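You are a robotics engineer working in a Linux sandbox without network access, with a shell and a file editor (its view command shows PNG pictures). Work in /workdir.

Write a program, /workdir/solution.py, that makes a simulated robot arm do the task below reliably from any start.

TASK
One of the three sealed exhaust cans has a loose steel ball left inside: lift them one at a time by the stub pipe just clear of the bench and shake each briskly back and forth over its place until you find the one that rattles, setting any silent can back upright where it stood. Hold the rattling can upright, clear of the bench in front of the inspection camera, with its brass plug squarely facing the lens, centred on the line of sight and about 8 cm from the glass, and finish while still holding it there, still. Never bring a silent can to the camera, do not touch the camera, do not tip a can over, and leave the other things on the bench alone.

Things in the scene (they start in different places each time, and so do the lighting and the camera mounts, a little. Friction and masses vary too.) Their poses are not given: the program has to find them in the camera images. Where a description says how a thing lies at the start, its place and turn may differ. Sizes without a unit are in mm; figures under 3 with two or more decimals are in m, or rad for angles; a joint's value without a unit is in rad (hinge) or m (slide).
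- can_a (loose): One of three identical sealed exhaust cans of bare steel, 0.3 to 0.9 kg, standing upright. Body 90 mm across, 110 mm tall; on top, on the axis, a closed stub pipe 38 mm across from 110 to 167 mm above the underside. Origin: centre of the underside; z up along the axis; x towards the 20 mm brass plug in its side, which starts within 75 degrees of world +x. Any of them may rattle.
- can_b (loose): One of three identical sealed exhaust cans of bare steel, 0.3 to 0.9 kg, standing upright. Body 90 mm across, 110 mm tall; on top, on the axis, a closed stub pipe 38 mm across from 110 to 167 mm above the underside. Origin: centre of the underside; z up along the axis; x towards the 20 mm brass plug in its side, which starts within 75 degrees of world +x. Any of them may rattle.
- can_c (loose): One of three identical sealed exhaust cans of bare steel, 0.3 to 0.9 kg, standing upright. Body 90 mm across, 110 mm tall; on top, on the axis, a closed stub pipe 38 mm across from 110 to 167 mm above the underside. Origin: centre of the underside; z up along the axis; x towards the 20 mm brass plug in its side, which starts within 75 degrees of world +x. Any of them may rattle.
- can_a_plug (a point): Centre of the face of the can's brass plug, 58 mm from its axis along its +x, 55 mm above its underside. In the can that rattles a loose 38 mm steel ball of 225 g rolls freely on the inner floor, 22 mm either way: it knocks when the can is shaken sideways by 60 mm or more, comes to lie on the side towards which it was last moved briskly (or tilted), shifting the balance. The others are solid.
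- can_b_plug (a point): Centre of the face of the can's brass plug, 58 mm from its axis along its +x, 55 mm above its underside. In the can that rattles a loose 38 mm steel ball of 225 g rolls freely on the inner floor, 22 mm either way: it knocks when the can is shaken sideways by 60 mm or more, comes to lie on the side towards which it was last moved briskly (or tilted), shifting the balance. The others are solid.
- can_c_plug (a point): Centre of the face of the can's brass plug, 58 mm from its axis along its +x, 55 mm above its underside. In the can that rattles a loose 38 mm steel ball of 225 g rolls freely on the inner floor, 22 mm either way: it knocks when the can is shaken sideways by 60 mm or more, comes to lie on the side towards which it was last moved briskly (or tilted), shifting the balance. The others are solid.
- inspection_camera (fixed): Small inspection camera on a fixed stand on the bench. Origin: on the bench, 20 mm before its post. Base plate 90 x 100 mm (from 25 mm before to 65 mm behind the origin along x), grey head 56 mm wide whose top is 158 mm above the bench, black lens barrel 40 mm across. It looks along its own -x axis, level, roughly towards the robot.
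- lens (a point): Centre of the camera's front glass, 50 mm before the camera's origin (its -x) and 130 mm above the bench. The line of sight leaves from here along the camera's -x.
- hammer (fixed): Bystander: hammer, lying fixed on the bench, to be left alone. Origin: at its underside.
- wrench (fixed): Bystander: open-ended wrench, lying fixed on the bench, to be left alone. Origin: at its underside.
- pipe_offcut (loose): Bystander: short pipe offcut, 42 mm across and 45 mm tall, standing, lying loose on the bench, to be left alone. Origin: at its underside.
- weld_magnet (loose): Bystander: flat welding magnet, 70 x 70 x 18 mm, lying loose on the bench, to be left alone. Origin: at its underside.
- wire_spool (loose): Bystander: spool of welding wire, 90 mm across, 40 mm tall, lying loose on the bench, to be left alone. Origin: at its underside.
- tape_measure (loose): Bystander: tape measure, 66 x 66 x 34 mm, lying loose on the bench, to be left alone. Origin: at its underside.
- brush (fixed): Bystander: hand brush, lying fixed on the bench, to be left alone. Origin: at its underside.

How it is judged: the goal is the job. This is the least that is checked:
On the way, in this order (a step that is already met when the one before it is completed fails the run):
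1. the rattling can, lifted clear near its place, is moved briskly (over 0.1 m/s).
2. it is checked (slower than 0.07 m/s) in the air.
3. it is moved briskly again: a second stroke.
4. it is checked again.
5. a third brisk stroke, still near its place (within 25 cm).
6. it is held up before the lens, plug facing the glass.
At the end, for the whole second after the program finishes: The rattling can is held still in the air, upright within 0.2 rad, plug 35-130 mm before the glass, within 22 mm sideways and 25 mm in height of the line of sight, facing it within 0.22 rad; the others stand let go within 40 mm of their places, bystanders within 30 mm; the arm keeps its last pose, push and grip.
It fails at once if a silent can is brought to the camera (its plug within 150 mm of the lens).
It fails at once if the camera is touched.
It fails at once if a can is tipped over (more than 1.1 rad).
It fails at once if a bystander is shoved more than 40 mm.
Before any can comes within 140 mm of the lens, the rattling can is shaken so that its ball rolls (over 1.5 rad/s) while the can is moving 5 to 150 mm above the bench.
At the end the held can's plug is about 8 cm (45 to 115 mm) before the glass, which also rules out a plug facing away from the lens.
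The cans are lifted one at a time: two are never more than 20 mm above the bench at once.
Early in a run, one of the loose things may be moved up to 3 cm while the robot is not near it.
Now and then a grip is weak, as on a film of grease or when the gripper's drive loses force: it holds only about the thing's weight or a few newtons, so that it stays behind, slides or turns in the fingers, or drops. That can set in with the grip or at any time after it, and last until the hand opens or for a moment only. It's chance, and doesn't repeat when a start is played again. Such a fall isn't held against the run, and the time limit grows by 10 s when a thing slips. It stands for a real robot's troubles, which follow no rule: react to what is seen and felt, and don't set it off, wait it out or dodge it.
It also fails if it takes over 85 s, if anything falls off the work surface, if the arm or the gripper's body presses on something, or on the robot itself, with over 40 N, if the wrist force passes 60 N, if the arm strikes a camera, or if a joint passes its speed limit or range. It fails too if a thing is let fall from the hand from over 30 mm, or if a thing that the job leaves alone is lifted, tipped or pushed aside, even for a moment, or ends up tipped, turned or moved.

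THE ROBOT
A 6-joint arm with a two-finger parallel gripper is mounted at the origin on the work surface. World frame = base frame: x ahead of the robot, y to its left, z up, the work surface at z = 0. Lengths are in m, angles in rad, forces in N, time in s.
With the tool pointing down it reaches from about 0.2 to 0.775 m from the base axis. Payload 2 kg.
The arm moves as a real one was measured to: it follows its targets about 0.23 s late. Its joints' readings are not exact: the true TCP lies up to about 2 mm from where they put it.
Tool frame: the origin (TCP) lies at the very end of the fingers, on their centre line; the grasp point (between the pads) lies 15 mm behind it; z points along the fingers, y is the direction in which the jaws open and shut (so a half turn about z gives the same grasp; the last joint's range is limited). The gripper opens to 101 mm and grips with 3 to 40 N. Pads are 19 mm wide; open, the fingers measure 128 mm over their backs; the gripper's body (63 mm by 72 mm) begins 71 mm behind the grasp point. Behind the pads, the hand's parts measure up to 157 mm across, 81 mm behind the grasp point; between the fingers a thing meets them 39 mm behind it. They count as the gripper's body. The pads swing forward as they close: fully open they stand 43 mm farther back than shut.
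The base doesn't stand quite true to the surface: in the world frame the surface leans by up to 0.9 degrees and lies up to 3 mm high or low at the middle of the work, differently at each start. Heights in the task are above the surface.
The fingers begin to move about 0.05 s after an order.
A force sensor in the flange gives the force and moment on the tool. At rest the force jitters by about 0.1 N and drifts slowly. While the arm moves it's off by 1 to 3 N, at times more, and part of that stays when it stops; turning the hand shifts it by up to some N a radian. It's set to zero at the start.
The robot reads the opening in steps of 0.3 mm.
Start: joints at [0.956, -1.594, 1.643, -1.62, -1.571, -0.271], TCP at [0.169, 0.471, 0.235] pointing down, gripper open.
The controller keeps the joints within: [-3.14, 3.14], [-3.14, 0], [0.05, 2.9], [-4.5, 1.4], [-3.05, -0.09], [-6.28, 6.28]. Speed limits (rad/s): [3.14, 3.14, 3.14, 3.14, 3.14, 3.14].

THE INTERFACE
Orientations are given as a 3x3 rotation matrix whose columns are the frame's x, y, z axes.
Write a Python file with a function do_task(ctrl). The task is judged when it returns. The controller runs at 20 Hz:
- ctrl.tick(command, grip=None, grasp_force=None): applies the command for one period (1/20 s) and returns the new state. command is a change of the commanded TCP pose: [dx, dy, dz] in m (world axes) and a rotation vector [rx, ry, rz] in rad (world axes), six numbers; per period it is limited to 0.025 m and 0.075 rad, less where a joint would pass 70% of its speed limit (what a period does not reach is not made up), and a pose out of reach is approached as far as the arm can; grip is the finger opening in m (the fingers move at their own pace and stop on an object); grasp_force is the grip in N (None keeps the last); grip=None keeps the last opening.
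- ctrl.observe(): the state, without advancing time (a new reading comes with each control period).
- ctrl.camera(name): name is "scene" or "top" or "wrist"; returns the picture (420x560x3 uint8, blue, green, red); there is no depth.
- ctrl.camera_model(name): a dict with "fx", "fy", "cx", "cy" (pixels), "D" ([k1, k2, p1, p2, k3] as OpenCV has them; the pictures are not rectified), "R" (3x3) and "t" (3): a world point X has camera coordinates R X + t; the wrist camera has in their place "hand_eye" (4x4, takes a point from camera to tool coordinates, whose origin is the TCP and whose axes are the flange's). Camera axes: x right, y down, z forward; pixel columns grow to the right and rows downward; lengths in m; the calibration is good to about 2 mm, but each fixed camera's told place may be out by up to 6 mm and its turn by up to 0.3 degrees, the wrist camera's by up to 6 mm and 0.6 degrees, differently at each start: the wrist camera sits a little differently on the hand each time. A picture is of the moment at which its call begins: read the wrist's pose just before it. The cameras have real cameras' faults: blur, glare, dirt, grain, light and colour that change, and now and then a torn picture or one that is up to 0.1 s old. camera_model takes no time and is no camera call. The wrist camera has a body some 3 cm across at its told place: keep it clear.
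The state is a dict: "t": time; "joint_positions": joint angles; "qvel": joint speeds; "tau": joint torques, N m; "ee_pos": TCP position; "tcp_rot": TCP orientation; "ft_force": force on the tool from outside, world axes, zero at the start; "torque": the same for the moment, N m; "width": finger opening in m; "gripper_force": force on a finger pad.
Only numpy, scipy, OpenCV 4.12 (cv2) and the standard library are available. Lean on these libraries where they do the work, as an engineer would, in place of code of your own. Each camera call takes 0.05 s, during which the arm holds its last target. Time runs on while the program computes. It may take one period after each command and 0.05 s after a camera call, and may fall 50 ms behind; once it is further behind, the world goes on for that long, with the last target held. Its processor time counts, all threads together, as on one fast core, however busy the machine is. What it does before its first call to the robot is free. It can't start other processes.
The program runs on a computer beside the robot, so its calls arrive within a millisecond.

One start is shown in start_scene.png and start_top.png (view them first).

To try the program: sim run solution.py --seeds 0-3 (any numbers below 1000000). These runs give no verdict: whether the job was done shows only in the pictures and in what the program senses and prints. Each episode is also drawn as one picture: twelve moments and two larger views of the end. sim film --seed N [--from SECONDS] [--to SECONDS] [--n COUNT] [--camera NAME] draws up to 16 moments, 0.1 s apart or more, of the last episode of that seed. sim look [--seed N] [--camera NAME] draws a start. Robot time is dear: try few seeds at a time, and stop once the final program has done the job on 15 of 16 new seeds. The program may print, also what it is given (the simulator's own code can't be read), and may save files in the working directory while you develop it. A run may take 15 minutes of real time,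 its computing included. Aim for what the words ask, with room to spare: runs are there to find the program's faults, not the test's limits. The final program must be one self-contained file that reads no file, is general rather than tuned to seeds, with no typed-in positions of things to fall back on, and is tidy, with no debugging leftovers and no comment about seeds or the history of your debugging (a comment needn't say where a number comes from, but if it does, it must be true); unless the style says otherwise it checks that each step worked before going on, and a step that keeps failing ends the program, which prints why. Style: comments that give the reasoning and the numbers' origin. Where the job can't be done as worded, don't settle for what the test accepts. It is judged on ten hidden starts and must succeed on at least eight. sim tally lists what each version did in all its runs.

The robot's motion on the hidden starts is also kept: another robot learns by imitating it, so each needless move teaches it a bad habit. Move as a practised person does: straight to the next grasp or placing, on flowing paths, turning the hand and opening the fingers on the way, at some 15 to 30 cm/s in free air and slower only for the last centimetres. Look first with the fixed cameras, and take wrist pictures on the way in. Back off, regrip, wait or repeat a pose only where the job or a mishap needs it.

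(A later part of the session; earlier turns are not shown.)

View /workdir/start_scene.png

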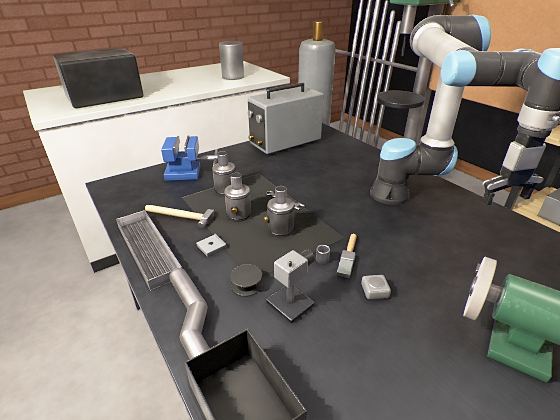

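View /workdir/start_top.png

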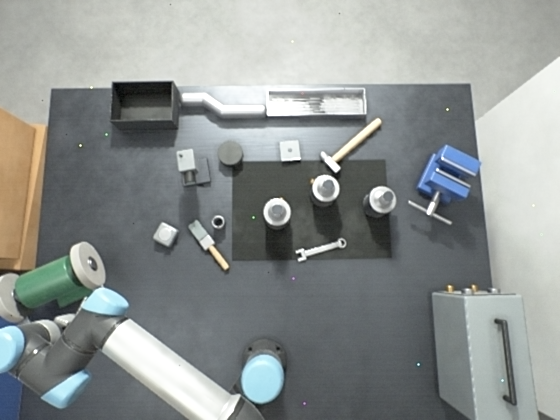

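```bash
cd /workdir; python3 - <<'E'
import pickle,numpy as np
m=pickle.load(open('data/still_0.pkl','rb'))['wrist_m'];H=m['hand_eye']
for (u,v),(ax,val) in [((148.5,274),(0,.007)),((170.5,241),(2,-.0435)),((190.5,241),(2,-.0435)),((193,265),(2,-.0445)),((183.5,285),(0,-.0095))]:
    d=H[:3,:3]@[(u-m['cx'])/m['fx'],(v-m['cy'])/m['fy'],1];print((H[:3,3]+d*(val-H[ax,3])/d[ax]).round(4))
E
cat > solution.py <<'E'
"""Find the exhaust can that rattles and hold it up to the inspection camera.

Seeing:  steel on a grey bench has no colour or brightness to rely on, so things are found by
         matching their projected edges. The fixed cameras give the layout; the wrist camera
         corrects it on the way in and watches how the can sits in the fingers.
Feeling: a solid can loads the wrist with a moment proportional to its acceleration. What is
         left after fitting that is the ball's knocking.
Moving:  smooth sub-movements are added together, so each flows into the next.

Lengths are in m, angles in rad. A pose is (x, y, z, yaw) of the TCP, pointing down.
"""
from dataclasses import dataclass

import cv2
import numpy as np
from scipy import ndimage

cv2.setNumThreads(1)

# Sizes from the task description.
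CAN_R, STUB_R, STUB_TOP = 0.045, 0.019, 0.167
PLUG_OUT, PLUG_Z = 0.058, 0.055
LENS_AHEAD, LENS_Z, HEAD_TOP = 0.050, 0.130, 0.158
STAND_OFF = 0.080
OFFCUT, SPOOL = (0.021, 0.045), (0.045, 0.040)  # (radius, height): the tallest bystanders

# Sizes the description leaves out, fitted to camera pictures.
RIM, SHOULDER, STUB_CAP = (0.0445, 0.1055), (0.031, 0.111), (0.018, 0.167)  # (radius, height)
HEAD_FRONT, HEAD_BACK, HEAD_HALF, HEAD_BOTTOM, PLATE_TOP = -0.016, 0.050, 0.027, 0.106, 0.008
# Outline of a fully open fingertip as the wrist camera sees it, in tool coordinates.
FINGERTIP = np.array([[0.0070, 0.0659, -0.0698], [0.0068, 0.0632, -0.0435],
                      [0.0068, 0.0505, -0.0435], [-0.0095, 0.0505, -0.0445],
                      [-0.0095, 0.0509, -0.0626]])

PERIOD = 0.05
LAG = 0.25           # the arm follows about 0.23 s late
SPEED = 0.22         # mean speed in free air
OPEN = 0.085         # 23 mm of room each side of the stub
SHUT = 0.020         # well under the stub's 38 mm, so a lost can shows in the opening
GRIP_FORCE = 40.0    # the most there is: up to 0.9 kg is shaken by a smooth pipe
GRASP_Z = 0.126      # TCP above the can's underside: pads on the stub, clear of the shoulder
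HOVER_Z = 0.195      # open fingertips pass over the stubs and the inspection camera
LIFT = 0.027         # just clear of the bench, which may be about 8 mm off level out here
STROKE_TIME = 0.45
SWING = 0.050        # commanded; at this rate the arm's lag leaves about 37 mm each way,
SWING_TRUE = 0.040   # a stroke of over 70 mm where 60 mm make the ball knock
TRIES = 4

# The map of the bench covers the arm's reach ahead of the base.
CELL = 0.003
MAP_XY = np.stack(np.meshgrid(np.arange(0.2, 0.8, CELL), np.arange(-0.6, 0.6, CELL),
                              indexing="ij"), -1)


class Failure(Exception):
    """A step kept failing; the message says which."""


class Mishap(Exception):
    """The can is no longer held as it was."""


# ---------------------------------------------------------------- geometry

def heading(angle):
    return np.array([np.cos(angle), np.sin(angle), 0.0])


def turn(angle):
    c, s = np.cos(angle), np.sin(angle)
    return np.array([[c, -s, 0.0], [s, c, 0.0], [0.0, 0.0, 1.0]])


def wrap(angle):
    return (angle + np.pi) % (2 * np.pi) - np.pi


def flat_distance(a, b):
    return np.linalg.norm(np.asarray(a)[..., :2] - np.asarray(b)[..., :2], axis=-1)


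def lattice(reach, step):
    """Offsets (n, 2) on a square grid about zero."""
    side = step * np.arange(-round(reach / step), round(reach / step) + 1)
    return np.stack(np.meshgrid(side, side), -1).reshape(-1, 2)


# An edge model is an array (n, 2, 3): points on a thing's edges, each with its tangent.

def arc(radius, z, n, middle=0.0, half=np.pi):
    a = middle + half * ((2 * np.arange(n) + 1) / n - 1)
    return np.stack([np.c_[radius * np.cos(a), radius * np.sin(a), np.full(n, z)],
                     np.c_[-np.sin(a), np.cos(a), np.zeros(n)]], 1)


def polyline(corners, n):
    corners = np.asarray(corners, float)
    along = (np.arange(n)[:, None] + 0.5) / n
    return np.concatenate([
        np.stack([a + (b - a) * along, np.tile((b - a) / np.linalg.norm(b - a), (n, 1))], 1)
        for a, b in zip(corners, corners[1:])])


def can_edges(eye):
    """The can's edges seen from `eye` (relative to the can); the stub hides the far side."""
    towards, distance = np.arctan2(eye[1], eye[0]), np.hypot(eye[0], eye[1])
    edges = [arc(*RIM, 44, towards, 2.1), arc(*SHOULDER, 18, towards, 1.8), arc(*STUB_CAP, 18)]
    for radius, low, high in (CAN_R, 0.02, 0.09), (STUB_R, 0.128, 0.16):
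        if distance > 2.5 * radius:  # from nearly overhead the flanks don't show
            for side in -1, 1:
                x, y, _ = radius * heading(towards + side * np.arccos(radius / distance))
                edges.append(polyline([[x, y, low], [x, y, high]], 5))
    return np.concatenate(edges)


def head_top_edges():
    f, b, w, z = HEAD_FRONT, HEAD_BACK, HEAD_HALF, HEAD_TOP
    return polyline([[f, -w, z], [b, -w, z], [b, w, z], [f, w, z], [f, -w, z]], 9)


def inspection_edges(eye):
    """The inspection camera's visible edges, for `eye` in that camera's own frame."""
    f, b, low, p = HEAD_FRONT, HEAD_BACK, HEAD_BOTTOM, PLATE_TOP
    near, plate = np.sign(eye[1]) * HEAD_HALF, np.sign(eye[1]) * 0.05
    edges = [head_top_edges(), polyline([[f, near, low], [b, near, low]], 8),
             polyline([[-0.025, 0, p], [-0.025, plate, p]], 6),
             polyline([[-0.025, plate, p], [0.065, plate, p]], 12)]
    if eye[0] > 0:  # seen from behind
        edges += [polyline([[b, near, low], [b, -near, low], [b, -near, HEAD_TOP]], 7),
                  polyline([[f, near, low], [f, near, HEAD_TOP]], 6),
                  polyline([[0.065, plate, p], [0.065, 0, p], [0.065, -plate, p],
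                            [0.02, -plate, p]], 6)]
    across = np.array([0.0, LENS_Z - eye[2], eye[1]])
    across *= 0.020 / np.linalg.norm(across)
    barrel = np.array([[-LENS_AHEAD, 0, LENS_Z], [f - 0.005, 0, LENS_Z]])
    return np.concatenate(edges + [polyline(barrel + across, 4), polyline(barrel - across, 4)])


# ---------------------------------------------------------------- pictures

def edge_field(grey):
    """Gradients scaled to about 1 on any clear edge, so that glare doesn't outvote shape."""
    gx, gy = cv2.Sobel(grey, -1, 1, 0), cv2.Sobel(grey, -1, 0, 1)
    size = cv2.magnitude(gx, gy)
    size += 1.5 + 2 * np.median(size[::4, ::4])  # the median stands for the picture's grain
    return cv2.merge([gx / size, gy / size])


class View:
    """A picture together with the pose (world to camera) it was taken from."""

    def __init__(self, picture, model, rotation, translation):
        self.bgr = np.float32(picture)
        self.rotation, self.translation = rotation, translation
        self.eye = -rotation.T @ translation
        self.model = model
        # The square root evens out the contrast between dark and bright places.
        grey = np.sqrt(cv2.cvtColor(self.bgr, cv2.COLOR_BGR2GRAY) + 5)
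        self.grey = cv2.GaussianBlur(grey, (0, 0), 0.9)
        self.field = edge_field(self.grey)

    def pixels(self, points):
        """Like cv2.projectPoints (radial terms only), without its costly Jacobians."""
        m = self.model
        x, y, z = np.float32(self.rotation @ points.reshape(-1, 3).T + self.translation[:, None])
        x, y = x / z, y / z
        r2 = x * x + y * y
        scale = 1 + r2 * (float(m["D"][0]) + r2 * float(m["D"][1]))
        uv = np.stack([m["fx"] * scale * x + m["cx"], m["fy"] * scale * y + m["cy"]], -1)
        return np.float32(uv).reshape(points.shape[:-1] + (2,))

    def sample(self, image, points):
        return cv2.remap(image, self.pixels(points), None, cv2.INTER_LINEAR,
                         borderMode=cv2.BORDER_REPLICATE)

    def match(self, edges, places):
        """Score (about 0 on nothing, 0.5 on the thing) of an edge model at each place."""
        points = edges[:, 0] + places.mean(0)
        along = self.pixels(points + 0.001 * edges[:, 1]) - self.pixels(points)
        tx, ty = (along / (np.linalg.norm(along, axis=1, keepdims=True) + 1e-6)).T
        gx, gy = cv2.split(self.sample(self.field, edges[:, 0] + places[:, None]))
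        # Edges that cross the model count against it, or any busy patch would score.
        return (np.abs(gx * ty - gy * tx) - 0.5 * np.abs(gx * tx + gy * ty)).mean(1)

    def locate(self, edges, guess, reach, depth=0.0, step=0.003):
        """Best (place, score) within `reach` sideways and `depth` up or down of the guess.

        Height is searched along the line of sight, where it changes only the apparent size.
        """
        sight = self.eye - guess - edges[:, 0].mean(0)
        sight = sight / abs(sight[2])
        for _ in range(3):
            flat = np.pad(lattice(reach, step), ((0, 0), (0, 1)))
            heights = np.linspace(-depth, depth, 2 * round(depth / step / 2) + 1)
            places = (guess + flat + heights[:, None, None] * sight).reshape(-1, 3)
            scores = self.match(edges, places)
            guess = places[scores.argmax()]
            reach, depth, step = step, min(depth, 2 * step), step / 2
        return guess, float(scores.max())

    def locate_can(self, guess, reach, depth=0.0):
        return self.locate(can_edges(self.eye - guess), guess, reach, depth)

    def plan(self, image, z):
        """The image redrawn on the bench map, true for things at height z."""
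        return self.sample(image, np.dstack([MAP_XY, np.full(MAP_XY.shape[:2], z)]))

    def plan_edges(self, z):
        """Edge directions on the map as doubled angles, which ignore light-or-dark."""
        gy, gx = cv2.split(edge_field(self.plan(self.grey, z)))
        return cv2.merge([gx * gx - gy * gy, 2 * gx * gy])


def plan_match(plan_edges, edges):
    """Score of a level edge model at every cell of the map."""
    cells = np.rint(edges[:, 0, :2] / CELL).astype(int)
    half = np.abs(cells).max()
    tx, ty = edges[:, 1, 0], edges[:, 1, 1]
    score = 0
    for channel, weights in zip(cv2.split(plan_edges), (ty * ty - tx * tx, -2 * tx * ty)):
        kernel = np.zeros((2 * half + 1, 2 * half + 1), np.float32)
        np.add.at(kernel, tuple((cells + half).T), weights / len(edges))
        score = score + cv2.filter2D(channel, -1, kernel, borderType=cv2.BORDER_CONSTANT)
    return score


def peaks(score, count):
    """Map cells of the highest local maxima."""
    cells = np.argwhere(score == ndimage.maximum_filter(score, 21))
    return [tuple(c) for c in cells[np.argsort(-score[tuple(cells.T)])[:count]]]


def on_bench(cell):
    return np.r_[MAP_XY[cell], 0.0]


def find_plug(view, place):
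    """World direction of the plug on the can at `place`, or None if it doesn't show."""
    eye = view.eye - place
    step = 0.02
    angles = np.arctan2(eye[1], eye[0]) + np.arange(-2.1, 2.1, step)
    # Points on the plug's upper side (it is 20 mm across), tried at every angle.
    out, side = (g.ravel() for g in np.meshgrid([0.051, 0.054, 0.057], np.linspace(-8, 8, 7) / 1e3))
    c, s = np.cos(angles)[:, None], np.sin(angles)[:, None]
    z = np.broadcast_to(PLUG_Z + np.sqrt(0.01 ** 2 - side ** 2) / 2, (len(angles), len(side)))
    blue, green, red = cv2.split(view.sample(
        view.bgr, place + np.dstack([out * c - side * s, out * s + side * c, z])))
    brass = ((red - blue) / (red + green + blue + 60)).mean(1)
    # A plug is brassy where both its neighbourhoods are not, unlike a wooden handle or a flare.
    n = round(0.4 / step)
    contrast = brass[n:-n] - np.maximum(brass[:-2 * n], brass[2 * n:])
    best = contrast.argmax()
    if contrast[best] < 0.025:
        return None
    weights = np.clip(contrast - contrast[best] / 2, 0, None)
    weights[np.abs(np.arange(len(weights)) - best) > n] = 0
    return wrap(np.average(angles[n:-n], weights=weights))


# ---------------------------------------------------------------- the bench

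@dataclass(eq=False)
class Can:
    place: np.ndarray          # centre of the underside, where it last stood
    seen_from_top: np.ndarray  # the same as first told by the top camera
    home: np.ndarray = None    # where it stood when it was first gripped
    plug: float = None         # world direction of the plug as it stands
    knock: float = 0.0


class Bench:
    """Where everything is."""

    def __init__(self, top, scene):
        self.cans = self.find_cans(top, scene)
        self.inspection_fits = self.find_inspection_camera(top, scene)
        self.top_errors = []
        self.find_bystanders(top)

    @staticmethod
    def find_cans(top, scene):
        """Round rims from above; the side view tells a can from the spool of the same width."""
        found = []
        for cell in peaks(plan_match(top.plan_edges(RIM[1]), arc(*RIM, 96)), 6):
            place, score = top.locate_can(on_bench(cell), 0.006)
            found.append((score + scene.locate_can(place, 0.018)[1], place))
        found.sort(key=lambda f: -f[0])
        if found[2][0] < 0.45:
            raise Failure("three cans are not to be seen")
        return [Can(place, place) for _, place in found[:3]]

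    @staticmethod
    def find_inspection_camera(top, scene):
        """The (origin, yaw) of the inspection camera by each fixed camera."""
        def fit(view, origin, yaws, reach):
            fits = []
            for yaw in yaws:
                edges = inspection_edges((view.eye - origin) @ turn(yaw)) @ turn(yaw).T
                fits.append((*view.locate(edges, origin, reach), yaw))
            return max(fits, key=lambda f: f[1])

        # Candidates are level rectangles like the head's top, looking back towards the robot.
        plan = top.plan_edges(HEAD_TOP)
        yaws = np.arange(-0.9, 0.91, 0.15)
        scores = np.array([plan_match(plan, head_top_edges() @ turn(a).T) for a in yaws])
        candidates = []
        for cell in peaks(scores.max(0), 10):
            yaw = yaws[scores[:, cell[0], cell[1]].argmax()]
            fits = [fit(top, on_bench(cell), [yaw], 0.006), fit(scene, on_bench(cell), [yaw], 0.021)]
            candidates.append(fits)
        rough = max(candidates, key=lambda fits: fits[0][1] + fits[1][1])
        fits = [fit(view, origin, yaw + np.arange(-0.18, 0.19, 0.03), 0.006)
                for view, (origin, _, yaw) in zip((top, scene), rough)]
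        if min(f[1] for f in fits) < 0.25 or abs(fits[0][2] - fits[1][2]) > 0.16:
            raise Failure("the fixed cameras don't agree on the inspection camera")
        return [(origin, yaw) for origin, _, yaw in fits]

    def find_bystanders(self, top):
        """The two tall round ones by shape, the rest as patches that stand out from the bench."""
        z = 0.03
        hidden = np.zeros(MAP_XY.shape[:2], bool)  # what the cans themselves cover, from above
        for can in self.cans:
            for height in 0.0, 0.055, 0.11, STUB_TOP:
                image = top.eye + (can.place + [0, 0, height] - top.eye) * (
                    (top.eye[2] - z) / (top.eye[2] - height))
                hidden |= flat_distance(MAP_XY, image) < (0.03 if height > 0.11 else 0.06)
        self.rounds = []
        for radius, height in OFFCUT, SPOOL:
            edges = arc(radius, height, 48)
            cell = peaks(plan_match(top.plan_edges(height), edges) * ~hidden, 1)[0]
            self.rounds.append([on_bench(cell), radius, edges])
        grey = np.uint8(15 * top.plan(top.grey, z))
        # A median over 15 cm takes out the tools and keeps the mat's border and the glare.
        self.relief = (np.float32(grey) - cv2.medianBlur(grey, 51)) * ~hidden
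        bright = ndimage.binary_opening(self.relief > 25)
        self.free = ndimage.distance_transform_edt(~bright) * CELL

    def refresh(self, view, besides):
        """Follow the loose things near a can in a wrist view: one may have been moved."""
        for can in self.cans:
            if can is not besides and flat_distance(can.place, besides.place) < 0.24:
                place, score = view.locate_can(can.place, 0.042)
                if score > 0.3:
                    can.place = place
        for thing in self.rounds:
            if flat_distance(thing[0], besides.place) < 0.2:
                place, score = view.locate(thing[2], thing[0], 0.042)
                if score > 0.3:
                    thing[0] = place

    def note_top_error(self, can):
        """The top camera errs alike for all things; a can seen close up shows by how much."""
        error = (can.place - can.seen_from_top) * [1, 1, 0]
        if np.linalg.norm(error) < 0.014:  # more than its calibration allows: the can was moved
            self.top_errors.append(error)

    def inspection_pose(self):
        (by_top, yaw_top), (by_scene, yaw_scene) = self.inspection_fits
        if self.top_errors:
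            origin = 0.7 * (by_top + np.mean(self.top_errors, 0)) + 0.3 * by_scene
        else:
            origin = (by_top + by_scene) / 2
        return origin, (yaw_top + yaw_scene) / 2

    def lens(self):
        origin, yaw = self.inspection_pose()
        return origin - LENS_AHEAD * heading(yaw) + [0, 0, LENS_Z]

    def gap_to_tall(self, points, can):
        """Room between `can`, were it at the points, and the other cans or the camera."""
        origin, yaw = self.inspection_pose()
        discs = [(c.place, PLUG_OUT) for c in self.cans if c is not can]
        discs += [(origin + 0.02 * heading(yaw), 0.065), (self.lens(), 0.02)]
        return np.min([flat_distance(points, p) - r for p, r in discs], 0) - CAN_R

    def gap_to_low(self, points):
        """Room between a can at the points and the things lying on the bench."""
        cells = np.moveaxis((points[..., :2] - MAP_XY[0, 0]) / CELL, -1, 0)
        gaps = [ndimage.map_coordinates(self.free, cells, order=1, mode="nearest")]
        gaps += [flat_distance(points, p) - r for p, r, _ in self.rounds]
        return np.min(gaps, 0) - CAN_R

    def plan_shake(self, can):
        """(centre, direction) of the strokes: over the can's place if there is room there."""
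        shifts = lattice(0.04, 0.01)
        shifts = shifts[np.linalg.norm(shifts, axis=1) <= 0.041]
        angles = np.arange(0, np.pi, np.pi / 12)
        directions = np.c_[np.cos(angles), np.sin(angles)]
        along = np.linspace(-SWING_TRUE, SWING_TRUE, 7)[:, None]
        points = can.home[:2] + shifts[:, None, None] + directions[:, None] * along
        plugs = points + PLUG_OUT * heading(can.plug)[:2]
        lens = self.lens()
        to_lens = np.hypot(flat_distance(plugs, lens), LENS_Z - PLUG_Z - LIFT)

        def lack(room, wanted):
            return np.clip(wanted - room, 0, None).max(-1)

        # A plug within 150 mm of the lens counts as brought to it: keep 40 mm in hand. Cans
        # get room for the shaken one's own plug, which stands 13 mm proud.
        cost = (4 * lack(to_lens, 0.19) + 2 * lack(flat_distance(points, lens), 0.19)
                + 3 * lack(self.gap_to_tall(points, can), 0.035)
                + lack(self.gap_to_low(points), 0.025)
                + 0.2 * np.linalg.norm(shifts, axis=1)[:, None]
                - 0.02 * np.minimum(self.gap_to_tall(points, can).min(-1), 0.1))
        i, j = np.unravel_index(cost.argmin(), cost.shape)
        return can.home[:2] + shifts[i], directions[j]

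    def plan_carry(self, can, start, end):
        """The shortest of a family of smooth curves that keeps clear of everything tall."""
        chord = end[:2] - start[:2]
        normal = np.array([-chord[1], chord[0]]) / (np.linalg.norm(chord) + 1e-9)
        u = np.linspace(0, 1, 41)[:, None]
        bows = lattice(0.4, 0.025)
        bulge = (bows[:, :1, None] * 3 * u * (1 - u) ** 2 + bows[:, 1:, None] * 3 * u ** 2 * (1 - u))
        curves = start[:2] + chord * u + bulge * normal
        gaps = self.gap_to_tall(curves, can)
        # The ends are given, and may have less room than is wanted on the way.
        wanted = np.minimum(0.04, np.minimum(gaps[0, 0] + 0.3 * u, gaps[0, -1] + 0.3 * (1 - u)))[:, 0]
        radius = np.linalg.norm(curves, axis=-1)
        cost = (np.linalg.norm(np.diff(curves, axis=1), axis=-1).sum(1)
                + 30 * np.clip(wanted - gaps, 0, None).max(1)
                + 30 * np.clip(np.maximum(0.25 - radius, radius - 0.72), 0, None).max(1))
        best = cost.argmin()
        if gaps[best].min() < min(0.015, gaps[0, 0] - 0.003, gaps[0, -1] - 0.003):
            raise Failure("no clear way for the can between the others")
        return curves[best]

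    def free_spot(self, can, near):
        """The nearest bare bench for `can`; shadows count too, as things look dark in glare."""
        marked = ndimage.binary_opening(np.abs(self.relief) > 15)
        room = np.minimum(ndimage.distance_transform_edt(~marked) * CELL - CAN_R,
                          np.minimum(self.gap_to_low(MAP_XY), self.gap_to_tall(MAP_XY, can) - 0.02))
        radius = np.linalg.norm(MAP_XY, axis=-1)
        spots = MAP_XY[(room > 0.035) & (radius > 0.3) & (radius < 0.68) & (MAP_XY[..., 0] > 0.27)]
        spots = np.vstack([spots, can.home[:2]])
        return np.r_[spots[flat_distance(spots, near).argmin()], can.home[2]]


# ---------------------------------------------------------------- the arm

def ease(u):
    """Rest to rest, with a peak speed of 1.57 times the mean."""
    return 0.5 - 0.5 * np.cos(np.pi * u)


class Arm:
    """Plays a sum of overlapping sub-movements, and takes the wrist pictures."""

    def __init__(self, ctrl):
        self.ctrl = ctrl
        self.state = ctrl.observe()
        self.sent = self.pose()       # the pose last commanded
        self.goal = self.pose()       # where the sub-movements under way will end
        self.moves = []               # (start time, duration, offset as a function of 0..1)
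        self.clock = 0.0
        self.grip = None
        self.history = [self.state]
        self.wrist = ctrl.camera_model("wrist")
        self.hand_eye = np.array(self.wrist["hand_eye"])

    def pose(self):
        x_axis = self.state["tcp_rot"][:, 0]
        return np.r_[self.state["ee_pos"], np.arctan2(x_axis[1], x_axis[0])]

    def lift_force(self, samples=3):
        return float(np.median([s["ft_force"][2] for s in self.history[-samples:]]))

    def add(self, offset, duration, delay=0.0):
        self.moves.append((self.clock + delay, duration, offset))
        self.goal = self.goal + offset(1.0)

    def move(self, goal, duration=None, delay=0.0):
        """Start for `goal` on top of whatever is under way; returns the duration."""
        change = np.asarray(goal, float) - self.goal
        if duration is None:  # a turn peaks below the controller's 1.5 rad/s
            duration = max(0.25 + np.linalg.norm(change[:3]) / SPEED * 0.9, 1.3 * abs(change[3]))
        self.add(lambda u: change * ease(u), duration, delay)
        return duration

    def halt(self):
        """Drop what is under way and stay where the arm is now."""
        self.moves = []
        self.goal = self.pose()

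    def tick(self):
        # After a picture, make up the period it took, so that the arm keeps its pace.
        late = self.ctrl.observe()["t"] - self.history[-1]["t"]
        self.clock += PERIOD + min(late, PERIOD)
        self.moves = [m for m in self.moves if m[0] + m[1] > self.clock + 1e-6]
        target = self.goal + sum(offset(max(0.0, (self.clock - start) / duration)) - offset(1.0)
                                 for start, duration, offset in self.moves)
        # Stay inside the controller's limits per period, or it would lose part of the step.
        step = target - self.sent
        step /= max(1.0, np.linalg.norm(step[:3]) / 0.024, abs(step[3]) / 0.072)
        self.sent = self.sent + step
        self.state = self.ctrl.tick([*step[:3], 0.0, 0.0, step[3]], self.grip, GRIP_FORCE)
        self.history.append(self.state)

    def run(self, duration, until=None):
        """Go on for `duration`; True if `until` came true first."""
        end = self.clock + duration
        while self.clock < end - 1e-6:
            self.tick()
            if until and until():
                return True
        return False

    def remaining(self):
        return max([start + duration - self.clock for start, duration, _ in self.moves] + [0.0])

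    def finish(self, extra=0.0, until=None):
        return self.run(self.remaining() + extra, until)

    def look(self):
        self.state = self.ctrl.observe()
        tool = np.eye(4)
        tool[:3, :3], tool[:3, 3] = self.state["tcp_rot"], self.state["ee_pos"]
        to_camera = np.linalg.inv(tool @ self.hand_eye)
        return View(self.ctrl.camera("wrist"), self.wrist, to_camera[:3, :3], to_camera[:3, 3])

    def calibrate_wrist_camera(self, picture):
        """Its told place may be 6 mm out, too much for 19 mm pads; the open fingers show by how much."""
        to_camera = np.linalg.inv(self.hand_eye)
        view = View(picture, self.wrist, to_camera[:3, :3], to_camera[:3, 3])
        edges = np.concatenate([polyline(FINGERTIP * [1, side, 1], 10) for side in (1, -1)])
        shift, score = view.locate(edges, np.zeros(3), 0.009, 0.006, step=0.0015)
        if score > 0.15:  # otherwise the fingers don't stand out, and the told place must do
            self.hand_eye[:3, 3] -= shift
        return shift, score


# ---------------------------------------------------------------- the job

def knocking(states, direction):
    """How hard something knocked in the typical stroke, in N m.

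    The moment across the strokes is fitted with the TCP's acceleration. Only the jagged part
    of the rest counts, and only if it recurs, so that a swing or one jolt isn't taken for a ball.
    """
    travel = np.array([s["ee_pos"][:2] @ direction for s in states])
    moment = np.array([s["torque"][:2] @ [-direction[1], direction[0]] for s in states])[2:-2]
    push = np.diff(travel, 2)
    terms = np.c_[push[:-2], push[1:-1], push[2:], np.ones(len(moment))]
    rest = moment - terms @ np.linalg.lstsq(terms, moment, rcond=None)[0]
    jagged = np.abs(np.diff(rest, 2)) / 2
    return float(np.median([part.max() for part in np.array_split(jagged, 5)]))


class Job:
    def __init__(self, ctrl):
        self.arm = Arm(ctrl)
        self.arm.calibrate_wrist_camera(ctrl.camera("wrist"))
        self.bench = self.survey(ctrl)
        self.empty_force = 0.0   # vertical force with nothing in the hand
        self.weight = 0.0
        self.seat = None         # the held can's underside from the TCP, in axes turned with the hand
        self.plug_in_hand = 0.0  # the plug's direction less the hand's yaw

    @staticmethod
    def survey(ctrl):
        """Look with the fixed cameras; the median of three pictures drops a torn one."""
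        for attempt in range(TRIES):
            views = []
            for name in "top", "scene":
                a, b, c = (ctrl.camera(name) for _ in range(3))
                median = np.maximum(np.minimum(a, b), np.minimum(np.maximum(a, b), c))
                model = ctrl.camera_model(name)
                views.append(View(median, model, np.array(model["R"]), np.array(model["t"])))
            try:
                return Bench(*views)
            except Failure:
                if attempt == TRIES - 1:
                    raise

    # -- taking hold

    def sight(self, can, reach):
        """Update a standing can's place and plug from the wrist camera; returns the view."""
        for _ in range(TRIES):
            view = self.arm.look()
            place, score = view.locate_can(can.place, reach)
            if score > 0.3:
                can.place = view.locate_can(place, 0.003, 0.008)[0]
                plug = find_plug(view, can.place)
                can.plug = can.plug if plug is None else plug
                return view
            self.arm.run(0.1)
        raise Failure("the can is not standing where it should be")

    def reach_for(self, can, reach=0.045):
        """Go over the can, look at it from there, and come down round its stub."""
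        arm = self.arm
        arm.grip = OPEN
        # Plugs start within 75 degrees of +x, so with yaw 0 the wrist camera is on their side.
        yaw = 0.0 if can.plug is None else self.grasp_yaw(can)
        arm.move([*can.place[:2], HOVER_Z, yaw])
        arm.finish()
        view = self.sight(can, reach)
        for yaw in (0.0, 0.9, -0.9):
            if can.plug is None:
                arm.move([*can.place[:2], HOVER_Z, yaw])
                arm.finish(LAG)
                view = self.sight(can, 0.015)
        if can.plug is None:
            raise Failure("the can's plug is not to be seen")
        # Most of the sideways correction is made before the fingers are level with the stub.
        aside = flat_distance(can.place, arm.goal)
        duration = arm.move([*can.place[:2], HOVER_Z, self.grasp_yaw(can)])
        arm.move([*arm.goal[:2], can.place[2] + GRASP_Z, arm.goal[3]], 0.7,
                 delay=max(0.0, duration - 0.7, (duration - 0.3) * (aside > 0.015)))
        arm.tick()
        self.bench.refresh(view, can)
        self.come_down(can)

    def grasp_yaw(self, can):
        """The least turn that leaves the plug in the wrist camera's sight beside the fingers."""
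        now = self.arm.goal[3]
        return now + wrap(can.plug - now) - np.clip(wrap(can.plug - now), -0.7, 0.7)

    def come_down(self, can):
        """Finish the descent, feeling for an obstacle, and centre on the stub once more."""
        arm = self.arm
        before = arm.lift_force(5)
        if arm.finish(0.1, until=lambda: arm.state["ft_force"][2] > before + 8):
            arm.halt()
            arm.move([*arm.goal[:2], HOVER_Z, arm.goal[3]], 0.3)
            raise Mishap("the fingers met something on the way down")
        self.sight(can, 0.012)
        aside = flat_distance(can.place, arm.goal)
        arm.move([*can.place[:2], can.place[2] + GRASP_Z, arm.goal[3]], 0.15)
        if aside > 0.005:
            arm.finish(LAG)

    def close(self, can):
        arm = self.arm
        arm.grip = SHUT
        arm.run(0.15)
        self.empty_force = arm.lift_force(5)  # the fingers have not reached the stub yet
        arm.run(0.8, until=lambda: arm.state["gripper_force"] > 0.5 * GRIP_FORCE)
        arm.tick()
        if can.home is None:
            can.home = can.place
            self.bench.note_top_error(can)
        self.seat = (can.place - arm.goal[:3]) @ turn(arm.goal[3])
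        self.plug_in_hand = wrap(can.plug - arm.goal[3])
        self.weight = 0.0
        if abs(arm.state["width"] - 2 * STUB_R) > 0.004:
            raise Mishap("the fingers did not close on the stub")

    def lift(self, can, to):
        """Lift the gripped can just clear and over `to`, and see that it came along."""
        arm = self.arm
        arm.move(arm.goal + [0, 0, LIFT, 0], 0.4)
        self.move_over(to, 0.4, delay=0.1)
        arm.finish(0.2)
        self.check_seat(0.005)
        self.weight = self.empty_force - arm.lift_force()

    def move_over(self, point, duration=None, delay=0.0):
        goal = self.arm.goal
        return self.arm.move([*(point[:2] - (turn(goal[3]) @ self.seat)[:2]), *goal[2:]],
                             duration, delay)

    # -- watching the grip

    def losing_grip(self):
        """The pads have lost their force or the stub, or the can's weight has gone."""
        state = self.arm.state
        gone = self.arm.lift_force() > self.empty_force - 0.35 * self.weight
        return (state["gripper_force"] < 0.4 * GRIP_FORCE
                or abs(state["width"] - 2 * STUB_R) > 0.004 or gone)

    def measure_seat(self):
        """(seat, plug direction in the hand) as seen now; None for what isn't seen."""
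        view, pose = self.arm.look(), self.arm.pose()
        # A can only ever slides down, by up to the 4 cm of stub between the pads.
        guess = pose[:3] + turn(pose[3]) @ self.seat - [0, 0, 0.015]
        place, score = view.locate_can(guess, 0.021, 0.024)
        if score < 0.25:
            return None, None
        plug = find_plug(view, place)
        return (place - pose[:3]) @ turn(pose[3]), None if plug is None else wrap(plug - pose[3])

    def check_seat(self, tolerance):
        """Raise Mishap if the can has slid or swung in the fingers; else note how it sits."""
        for _ in range(2):  # one bad picture is no slip
            seat, plug = self.measure_seat()
            if seat is not None and np.linalg.norm((seat - self.seat) * [1, 0.5, 0.7]) < tolerance:
                break
        else:
            raise Mishap("the can moved in the fingers")
        if self.arm.state["gripper_force"] < 0.4 * GRIP_FORCE:
            raise Mishap("the grip is weak")
        self.seat = seat
        self.plug_in_hand = self.plug_in_hand if plug is None else plug

    def finish_holding(self, extra=0.0):
        """Finish the movement; stop at once if the grip fails."""
        if self.arm.finish(extra, until=self.losing_grip):
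            self.arm.halt()
            raise Mishap("the can is slipping")

    # -- shaking, setting down, showing

    def shake(self, direction):
        """Five brisk strokes, out from the middle and back to it; returns the knocking."""
        arm = self.arm
        middle, swing = arm.goal, SWING * np.r_[direction, 0.0, 0.0]
        first = len(arm.history)
        # The first turn comes from rest, where the lag takes less off the swing.
        turns = [(0.8, 0.3), (-1, STROKE_TIME), (1, STROKE_TIME), (-1, STROKE_TIME),
                 (1, STROKE_TIME), (-0.85, STROKE_TIME), (0, 0.3)]
        delay = 0.0
        for share, duration in turns:
            delay += arm.move(middle + share * swing, duration, delay)
        self.finish_holding(0.1)
        knock = knocking(arm.history[first + 8:], direction)
        self.check_seat(0.004)
        return knock

    def set_down(self, can, spot, feel=False):
        """Stand the can on `spot` and open; `feel` for the bench if the can has slipped."""
        arm = self.arm
        duration = self.move_over(spot)
        height = spot[2] - self.seat[2] if feel else self.grasp_height
        arm.move([*arm.goal[:2], height + 0.005 * feel, arm.goal[3]],
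                 0.55, delay=max(0.0, duration - 0.35))

        def standing():
            return arm.state["ft_force"][2] > self.empty_force + 2.0

        if not arm.finish(LAG, until=standing):
            arm.move(arm.goal - [0, 0, 0.02, 0], 1.6)
            if not arm.finish(LAG, until=standing) and not feel:
                raise Mishap("the can did not meet the bench")
        arm.halt()
        self.let_go(can)

    def let_go(self, can):
        arm = self.arm
        pose = arm.pose()
        can.place = np.r_[(pose[:3] + turn(pose[3]) @ self.seat)[:2], can.place[2]]
        can.plug = wrap(pose[3] + self.plug_in_hand)
        arm.grip = OPEN
        if not arm.run(1.0, until=lambda: arm.state["width"] > 0.055):
            raise Failure("the gripper does not open")

    def carry(self, can, end, yaw, height):
        """Start the held can along a clear curve to `end`, turning and rising on the way."""
        arm = self.arm
        start = arm.goal[:3] + turn(arm.goal[3]) @ self.seat
        curve = self.bench.plan_carry(can, start, end)
        covered = np.r_[0, np.cumsum(np.linalg.norm(np.diff(curve, axis=0), axis=1))]
        swivel = wrap(yaw - arm.goal[3])
        # The curve is the can's; the TCP is off it by the few mm of the seat, which turn too.
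        slip = ((turn(arm.goal[3]) - turn(yaw)) @ self.seat)[:2]

        def offset(u):
            xy = [np.interp(ease(u) * covered[-1], covered, c) for c in (curve - curve[0]).T]
            return np.r_[xy + ease(u) * slip, 0.0, ease(u) * swivel]

        # It is over the bystanders before it has gone more than a few mm sideways.
        rise = height - start[2]
        arm.move(arm.goal + [0, 0, rise, 0], 0.45)
        arm.add(offset, max(0.5 + covered[-1] / SPEED, 1.3 * abs(swivel)), 0.2 * (rise > 0.01))

    def present(self, can):
        """Hold the plug on the line of sight, facing the glass, and see that it stays there."""
        arm = self.arm
        _, yaw = self.bench.inspection_pose()
        end = self.bench.lens() - (STAND_OFF + PLUG_OUT) * heading(yaw) - [0, 0, PLUG_Z]
        for _ in range(TRIES):
            plug = self.plug_in_hand
            self.carry(can, end, yaw - plug, end[2])
            self.finish_holding(LAG + 0.1)
            self.check_seat(0.004)
            pose = arm.pose()
            if (abs(wrap(pose[3] + self.plug_in_hand - yaw)) < 0.08
                    and np.linalg.norm(pose[:3] + turn(pose[3]) @ self.seat - end) < 0.007):
                return
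        raise Failure("the can would not line up with the lens")

    def recover(self, can):
        """After a mishap: get the can standing and the open hand round its stub again."""
        arm = self.arm
        if arm.grip == SHUT:
            pose = arm.pose()
            can.place = np.r_[pose[:2], can.place[2]]
            seat, plug = self.measure_seat() if arm.state["width"] > 0.03 else (None, None)
            if seat is not None:
                self.seat = seat
                self.plug_in_hand = self.plug_in_hand if plug is None else plug
                height = pose[2] + seat[2] - can.place[2]
                spot = can.home
                if height > 0.008:
                    if flat_distance(pose, can.home) > 0.09:
                        spot = self.bench.free_spot(can, pose)
                        self.carry(can, spot, pose[3], pose[2] + seat[2])
                        arm.finish(-0.2, until=lambda: arm.state["width"] < 0.03)
                    if arm.state["width"] > 0.03:
                        self.set_down(can, spot, feel=True)
                else:
                    self.let_go(can)
                if arm.grip == OPEN:
                    arm.run(0.2)
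                    self.sight(can, 0.03)
                    arm.move([*can.place[:2], can.place[2] + GRASP_Z, self.grasp_yaw(can)])
                    self.come_down(can)
                    return
            # It has fallen out: rise clear of it and find where it came to rest.
            arm.halt()
            can.place = np.r_[arm.goal[:2], can.place[2]]
            arm.grip = OPEN
            arm.move([*arm.goal[:2], max(HOVER_Z, arm.goal[2]), arm.goal[3]], 0.4)
            arm.finish(0.5)
            self.sight(can, 0.12)
        self.reach_for(can)

    def handle(self, can):
        """Shake one can. Hold it to the camera if it rattles (True), else put it back."""
        arm = self.arm
        rattles = None
        for attempt in range(TRIES + 1):
            try:
                if attempt == 0:
                    self.reach_for(can)
                else:
                    self.recover(can)
                self.close(can)
                self.grasp_height = arm.goal[2]
                if rattles is None:
                    centre, direction = self.bench.plan_shake(can)
                    self.lift(can, centre)
                    can.knock = self.shake(direction)
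                    if 0.04 < can.knock < 0.08:
                        can.knock = self.shake(direction)
                    rattles = can.knock > 0.06
                    print(f"can at {can.home[:2].round(3)}: knocking {can.knock:.3f} N m,",
                          "rattles" if rattles else "silent")
                else:
                    self.lift(can, can.place)
                if rattles:
                    self.present(can)
                    return True
                self.set_down(can, can.home)
                arm.move([*arm.goal[:2], HOVER_Z, arm.goal[3]], 0.5)
                arm.run(0.25)  # the fingers are above the stub before the next move gathers pace
                return False
            except Mishap as mishap:
                print(f"{arm.state['t']:.1f} s: {mishap}")
        raise Failure("could not keep hold of the can")

    def run(self):
        """Nearest can first. Should all seem silent, try again, likeliest first."""
        waiting = list(self.bench.cans)
        while waiting:
            can = min(waiting, key=lambda c: flat_distance(c.place, self.arm.goal))
            waiting.remove(can)
            if self.handle(can):
                return
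        for can in sorted(self.bench.cans, key=lambda c: -c.knock):
            if self.handle(can):
                return
        raise Failure("none of the cans rattles")


def do_task(ctrl):
    try:
        Job(ctrl).run()
        print("holding the rattling can before the lens")
    except Failure as failure:
        print(f"stopped: {failure}")
E
cat > dev/t1.py <<'E'
import sys,pickle,time,glob;sys.path.insert(0,'/workdir');from solution import *
import solution as S
class C:
    def __init__(s,d): s.d=d;s.i=0
    def observe(s): return s.d['state']
    def camera_model(s,n): return s.d[n+'_m']
    def camera(s,n): s.i+=1;return s.d[n][s.i%len(s.d[n])]
ims=[]
for k in eval(sys.argv[1]):
    d=pickle.load(open(f'data/still_{k}.pkl','rb'));c=C(d);t=time.process_time()
    a=Arm(c);sh,sc=a.calibrate_wrist_camera(d['wrist'][0])
    try: b=Job.survey(c)
    except Failure as e: print(k,e);continue
    t=time.process_time()-t
    top,scene=[View(np.median(d[n],0),d[n+'_m'],d[n+'_m']['R'],d[n+'_m']['t']) for n in('top','scene')]
    f=[]
    for cell in peaks(plan_match(top.plan_edges(RIM[1]), arc(*RIM, 96)), 6):
        p,s=top.locate_can(on_bench(cell),.006);f.append(s+scene.locate_can(p,.018)[1])
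    o,y=b.inspection_pose()
    print(k,'%.2fs'%t,(sh*1000).round(1),round(sc,2),np.round(f,2),o[:2].round(3),round(y,2),'lensd %.3f'%min(flat_distance(x.place,b.lens()) for x in b.cans))
    im=np.uint8(top.plan(top.bgr,.03));im[b.free==0]=(0,0,200);P=lambda p:tuple(np.rint((p[:2]-MAP_XY[0,0])[::-1]/CELL).astype(int))
    end=b.lens()-.138*heading(y);cv2.circle(im,P(end),15,(255,0,255));cv2.line(im,P(o),P(end),(255,0,255))
    for p,r,_ in b.rounds: cv2.circle(im,P(p),int(r/CELL),(0,255,255))
    for x in b.cans:
        x.home=x.place;x.plug=0.6;ce,di=b.plan_shake(x);cv2.circle(im,P(x.place),15,(0,255,0));cv2.line(im,P(ce-.04*di),P(ce+.04*di),(255,0,0),2)
        cu=b.plan_carry(x,ce,end);cv2.polylines(im,[np.array([P(p) for p in cu])],False,(255,255,0))
    cv2.circle(im,P(b.free_spot(x,end)),15,(255,255,255))
    ims.append(cv2.resize(im[::-1,::-1],None,fx=1.25,fy=1.25))
while len(ims)%4: ims.append(ims[0]*0)
cv2.imwrite('pics/z.png',np.vstack([np.hstack(ims[j:j+4]) for j in range(0,len(ims),4)]))
E
OMP_NUM_THREADS=1 OPENBLAS_NUM_THREADS=1 python3 dev/t1.py "range(24)"
```

View /workdir/pics/z.png

```text
[ 0.007  -0.0631 -0.0737]
[ 0.007  -0.0634 -0.0435]
[ 0.007  -0.0506 -0.0435]
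[-0.0096 -0.0508 -0.0445]
[-0.0095 -0.051  -0.0625]
0 0.24s [-1.1  1.9 -3.8] 0.41 [0.96 1.06 1.1  0.52 0.62 0.63] [0.591 0.39 ] -0.18 lensd 0.251
1 0.22s [-1.5 -3.8  0. ] 0.59 [1.13 1.07 1.   0.48 0.49 0.61] [0.533 0.397] -0.03 lensd 0.463
2 0.23s [-5.2  1.9  1.5] 0.36 [1.07 1.2  1.09 0.45 0.52 0.54] [0.594 0.381] 0.02 lensd 0.350
3 0.23s [0.  0.8 0. ] 0.5 [1.15 1.07 0.94 0.48 0.52 0.6 ] [ 0.514 -0.502] -0.45 lensd 0.134
4 0.24s [0.  0.  7.5] 0.63 [1.05 1.12 1.09 0.52 0.63 0.48] [0.586 0.223] 0.2 lensd 0.154
5 0.22s [4.9 1.1 3.8] 0.35 [1.   1.07 1.06 0.46 0.62 0.53] [0.589 0.227] 0.11 lensd 0.160
6 0.23s [ 1.5  2.6 -3.8] 0.56 [1.11 1.03 1.09 0.44 0.44 0.64] [0.673 0.306] -0.1 lensd 0.273
7 0.23s [ 1.1 -1.1  0. ] 0.45 [1.13 1.14 1.18 0.66 0.58 0.46] [0.567 0.368] -0.12 lensd 0.287
8 0.24s [-0.4 -1.9  0. ] 0.54 [1.31 1.19 1.06 0.56 0.71 0.61] [0.655 0.302] 0.32 lensd 0.338
9 0.23s [ 2.   2.6 -0.8] 0.33 [1.05 1.08 1.13 0.52 0.43 0.6 ] [0.608 0.384] 0.26 lensd 0.325
10 0.23s [-2.1 -3.7  3. ] 0.57 [1.1  1.   1.05 0.6  0.63 0.47] [0.594 0.351] 0.26 lensd 0.298
11 0.24s [-3.8  2.3  2.2] 0.67 [1.11 0.95 0.92 0.5  0.5  0.67] [0.585 0.374] -0.07 lensd 0.385
12 0.24s [ 2.   0.4 -0.8] 0.62 [1.17 1.14 1.12 0.42 0.49 0.52] [0.648 0.389] 0.2 lensd 0.217
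13 0.24s [ 1.6  3.  -2.3] 0.48 [1.04 1.11 1.18 0.44 0.57 0.45] [0.638 0.385] 0.21 lensd 0.302
14 0.23s [-0.8  1.1 -1.5] 0.47 [1.15 1.04 1.06 0.46 0.63 0.45] [0.632 0.403] 0.29 lensd 0.335
15 0.24s [ 2.2 -5.3 -1.5] 0.58 [1.24 1.17 1.03 0.48 0.41 0.74] [0.634 0.334] 0.3 lensd 0.354
16 0.24s [-1.3 -1.1 -3. ] 0.54 [1.27 1.14 1.15 0.45 0.35 0.42] [0.653 0.246] 0.33 lensd 0.257
17 0.24s [ 5.7 -1.1 -2.3] 0.4 [1.1  1.09 0.93 0.51 0.62 0.61] [0.562 0.222] -0.09 lensd 0.204
18 0.23s [-1.   1.9 -4.5] 0.45 [1.03 0.98 0.97 0.52 0.52 0.57] [0.637 0.337] -0.12 lensd 0.341
19 0.23s [-0.5 -3.4  0.8] 0.53 [1.16 1.14 1.19 0.49 0.53 0.53] [0.622 0.391] -0.13 lensd 0.407
20 0.23s [ 1.3  0.7 -0.8] 0.64 [1.28 1.33 1.04 0.55 0.68 0.49] [0.588 0.389] 0.06 lensd 0.364
21 0.23s [2.9 0.8 0.7] 0.46 [1.05 1.1  0.91 0.43 0.53 0.58] [0.566 0.267] 0.03 lensd 0.185
22 0.23s [-2.2  1.9  3.8] 0.47 [1.24 1.15 1.17 0.41 0.5  0.57] [0.577 0.299] -0.12 lensd 0.200
23 0.25s [-0.5  1.5 -3. ] 0.58 [1.22 1.18 1.09 0.62 0.49 0.47] [0.642 0.255] -0.16 lensd 0.236
```

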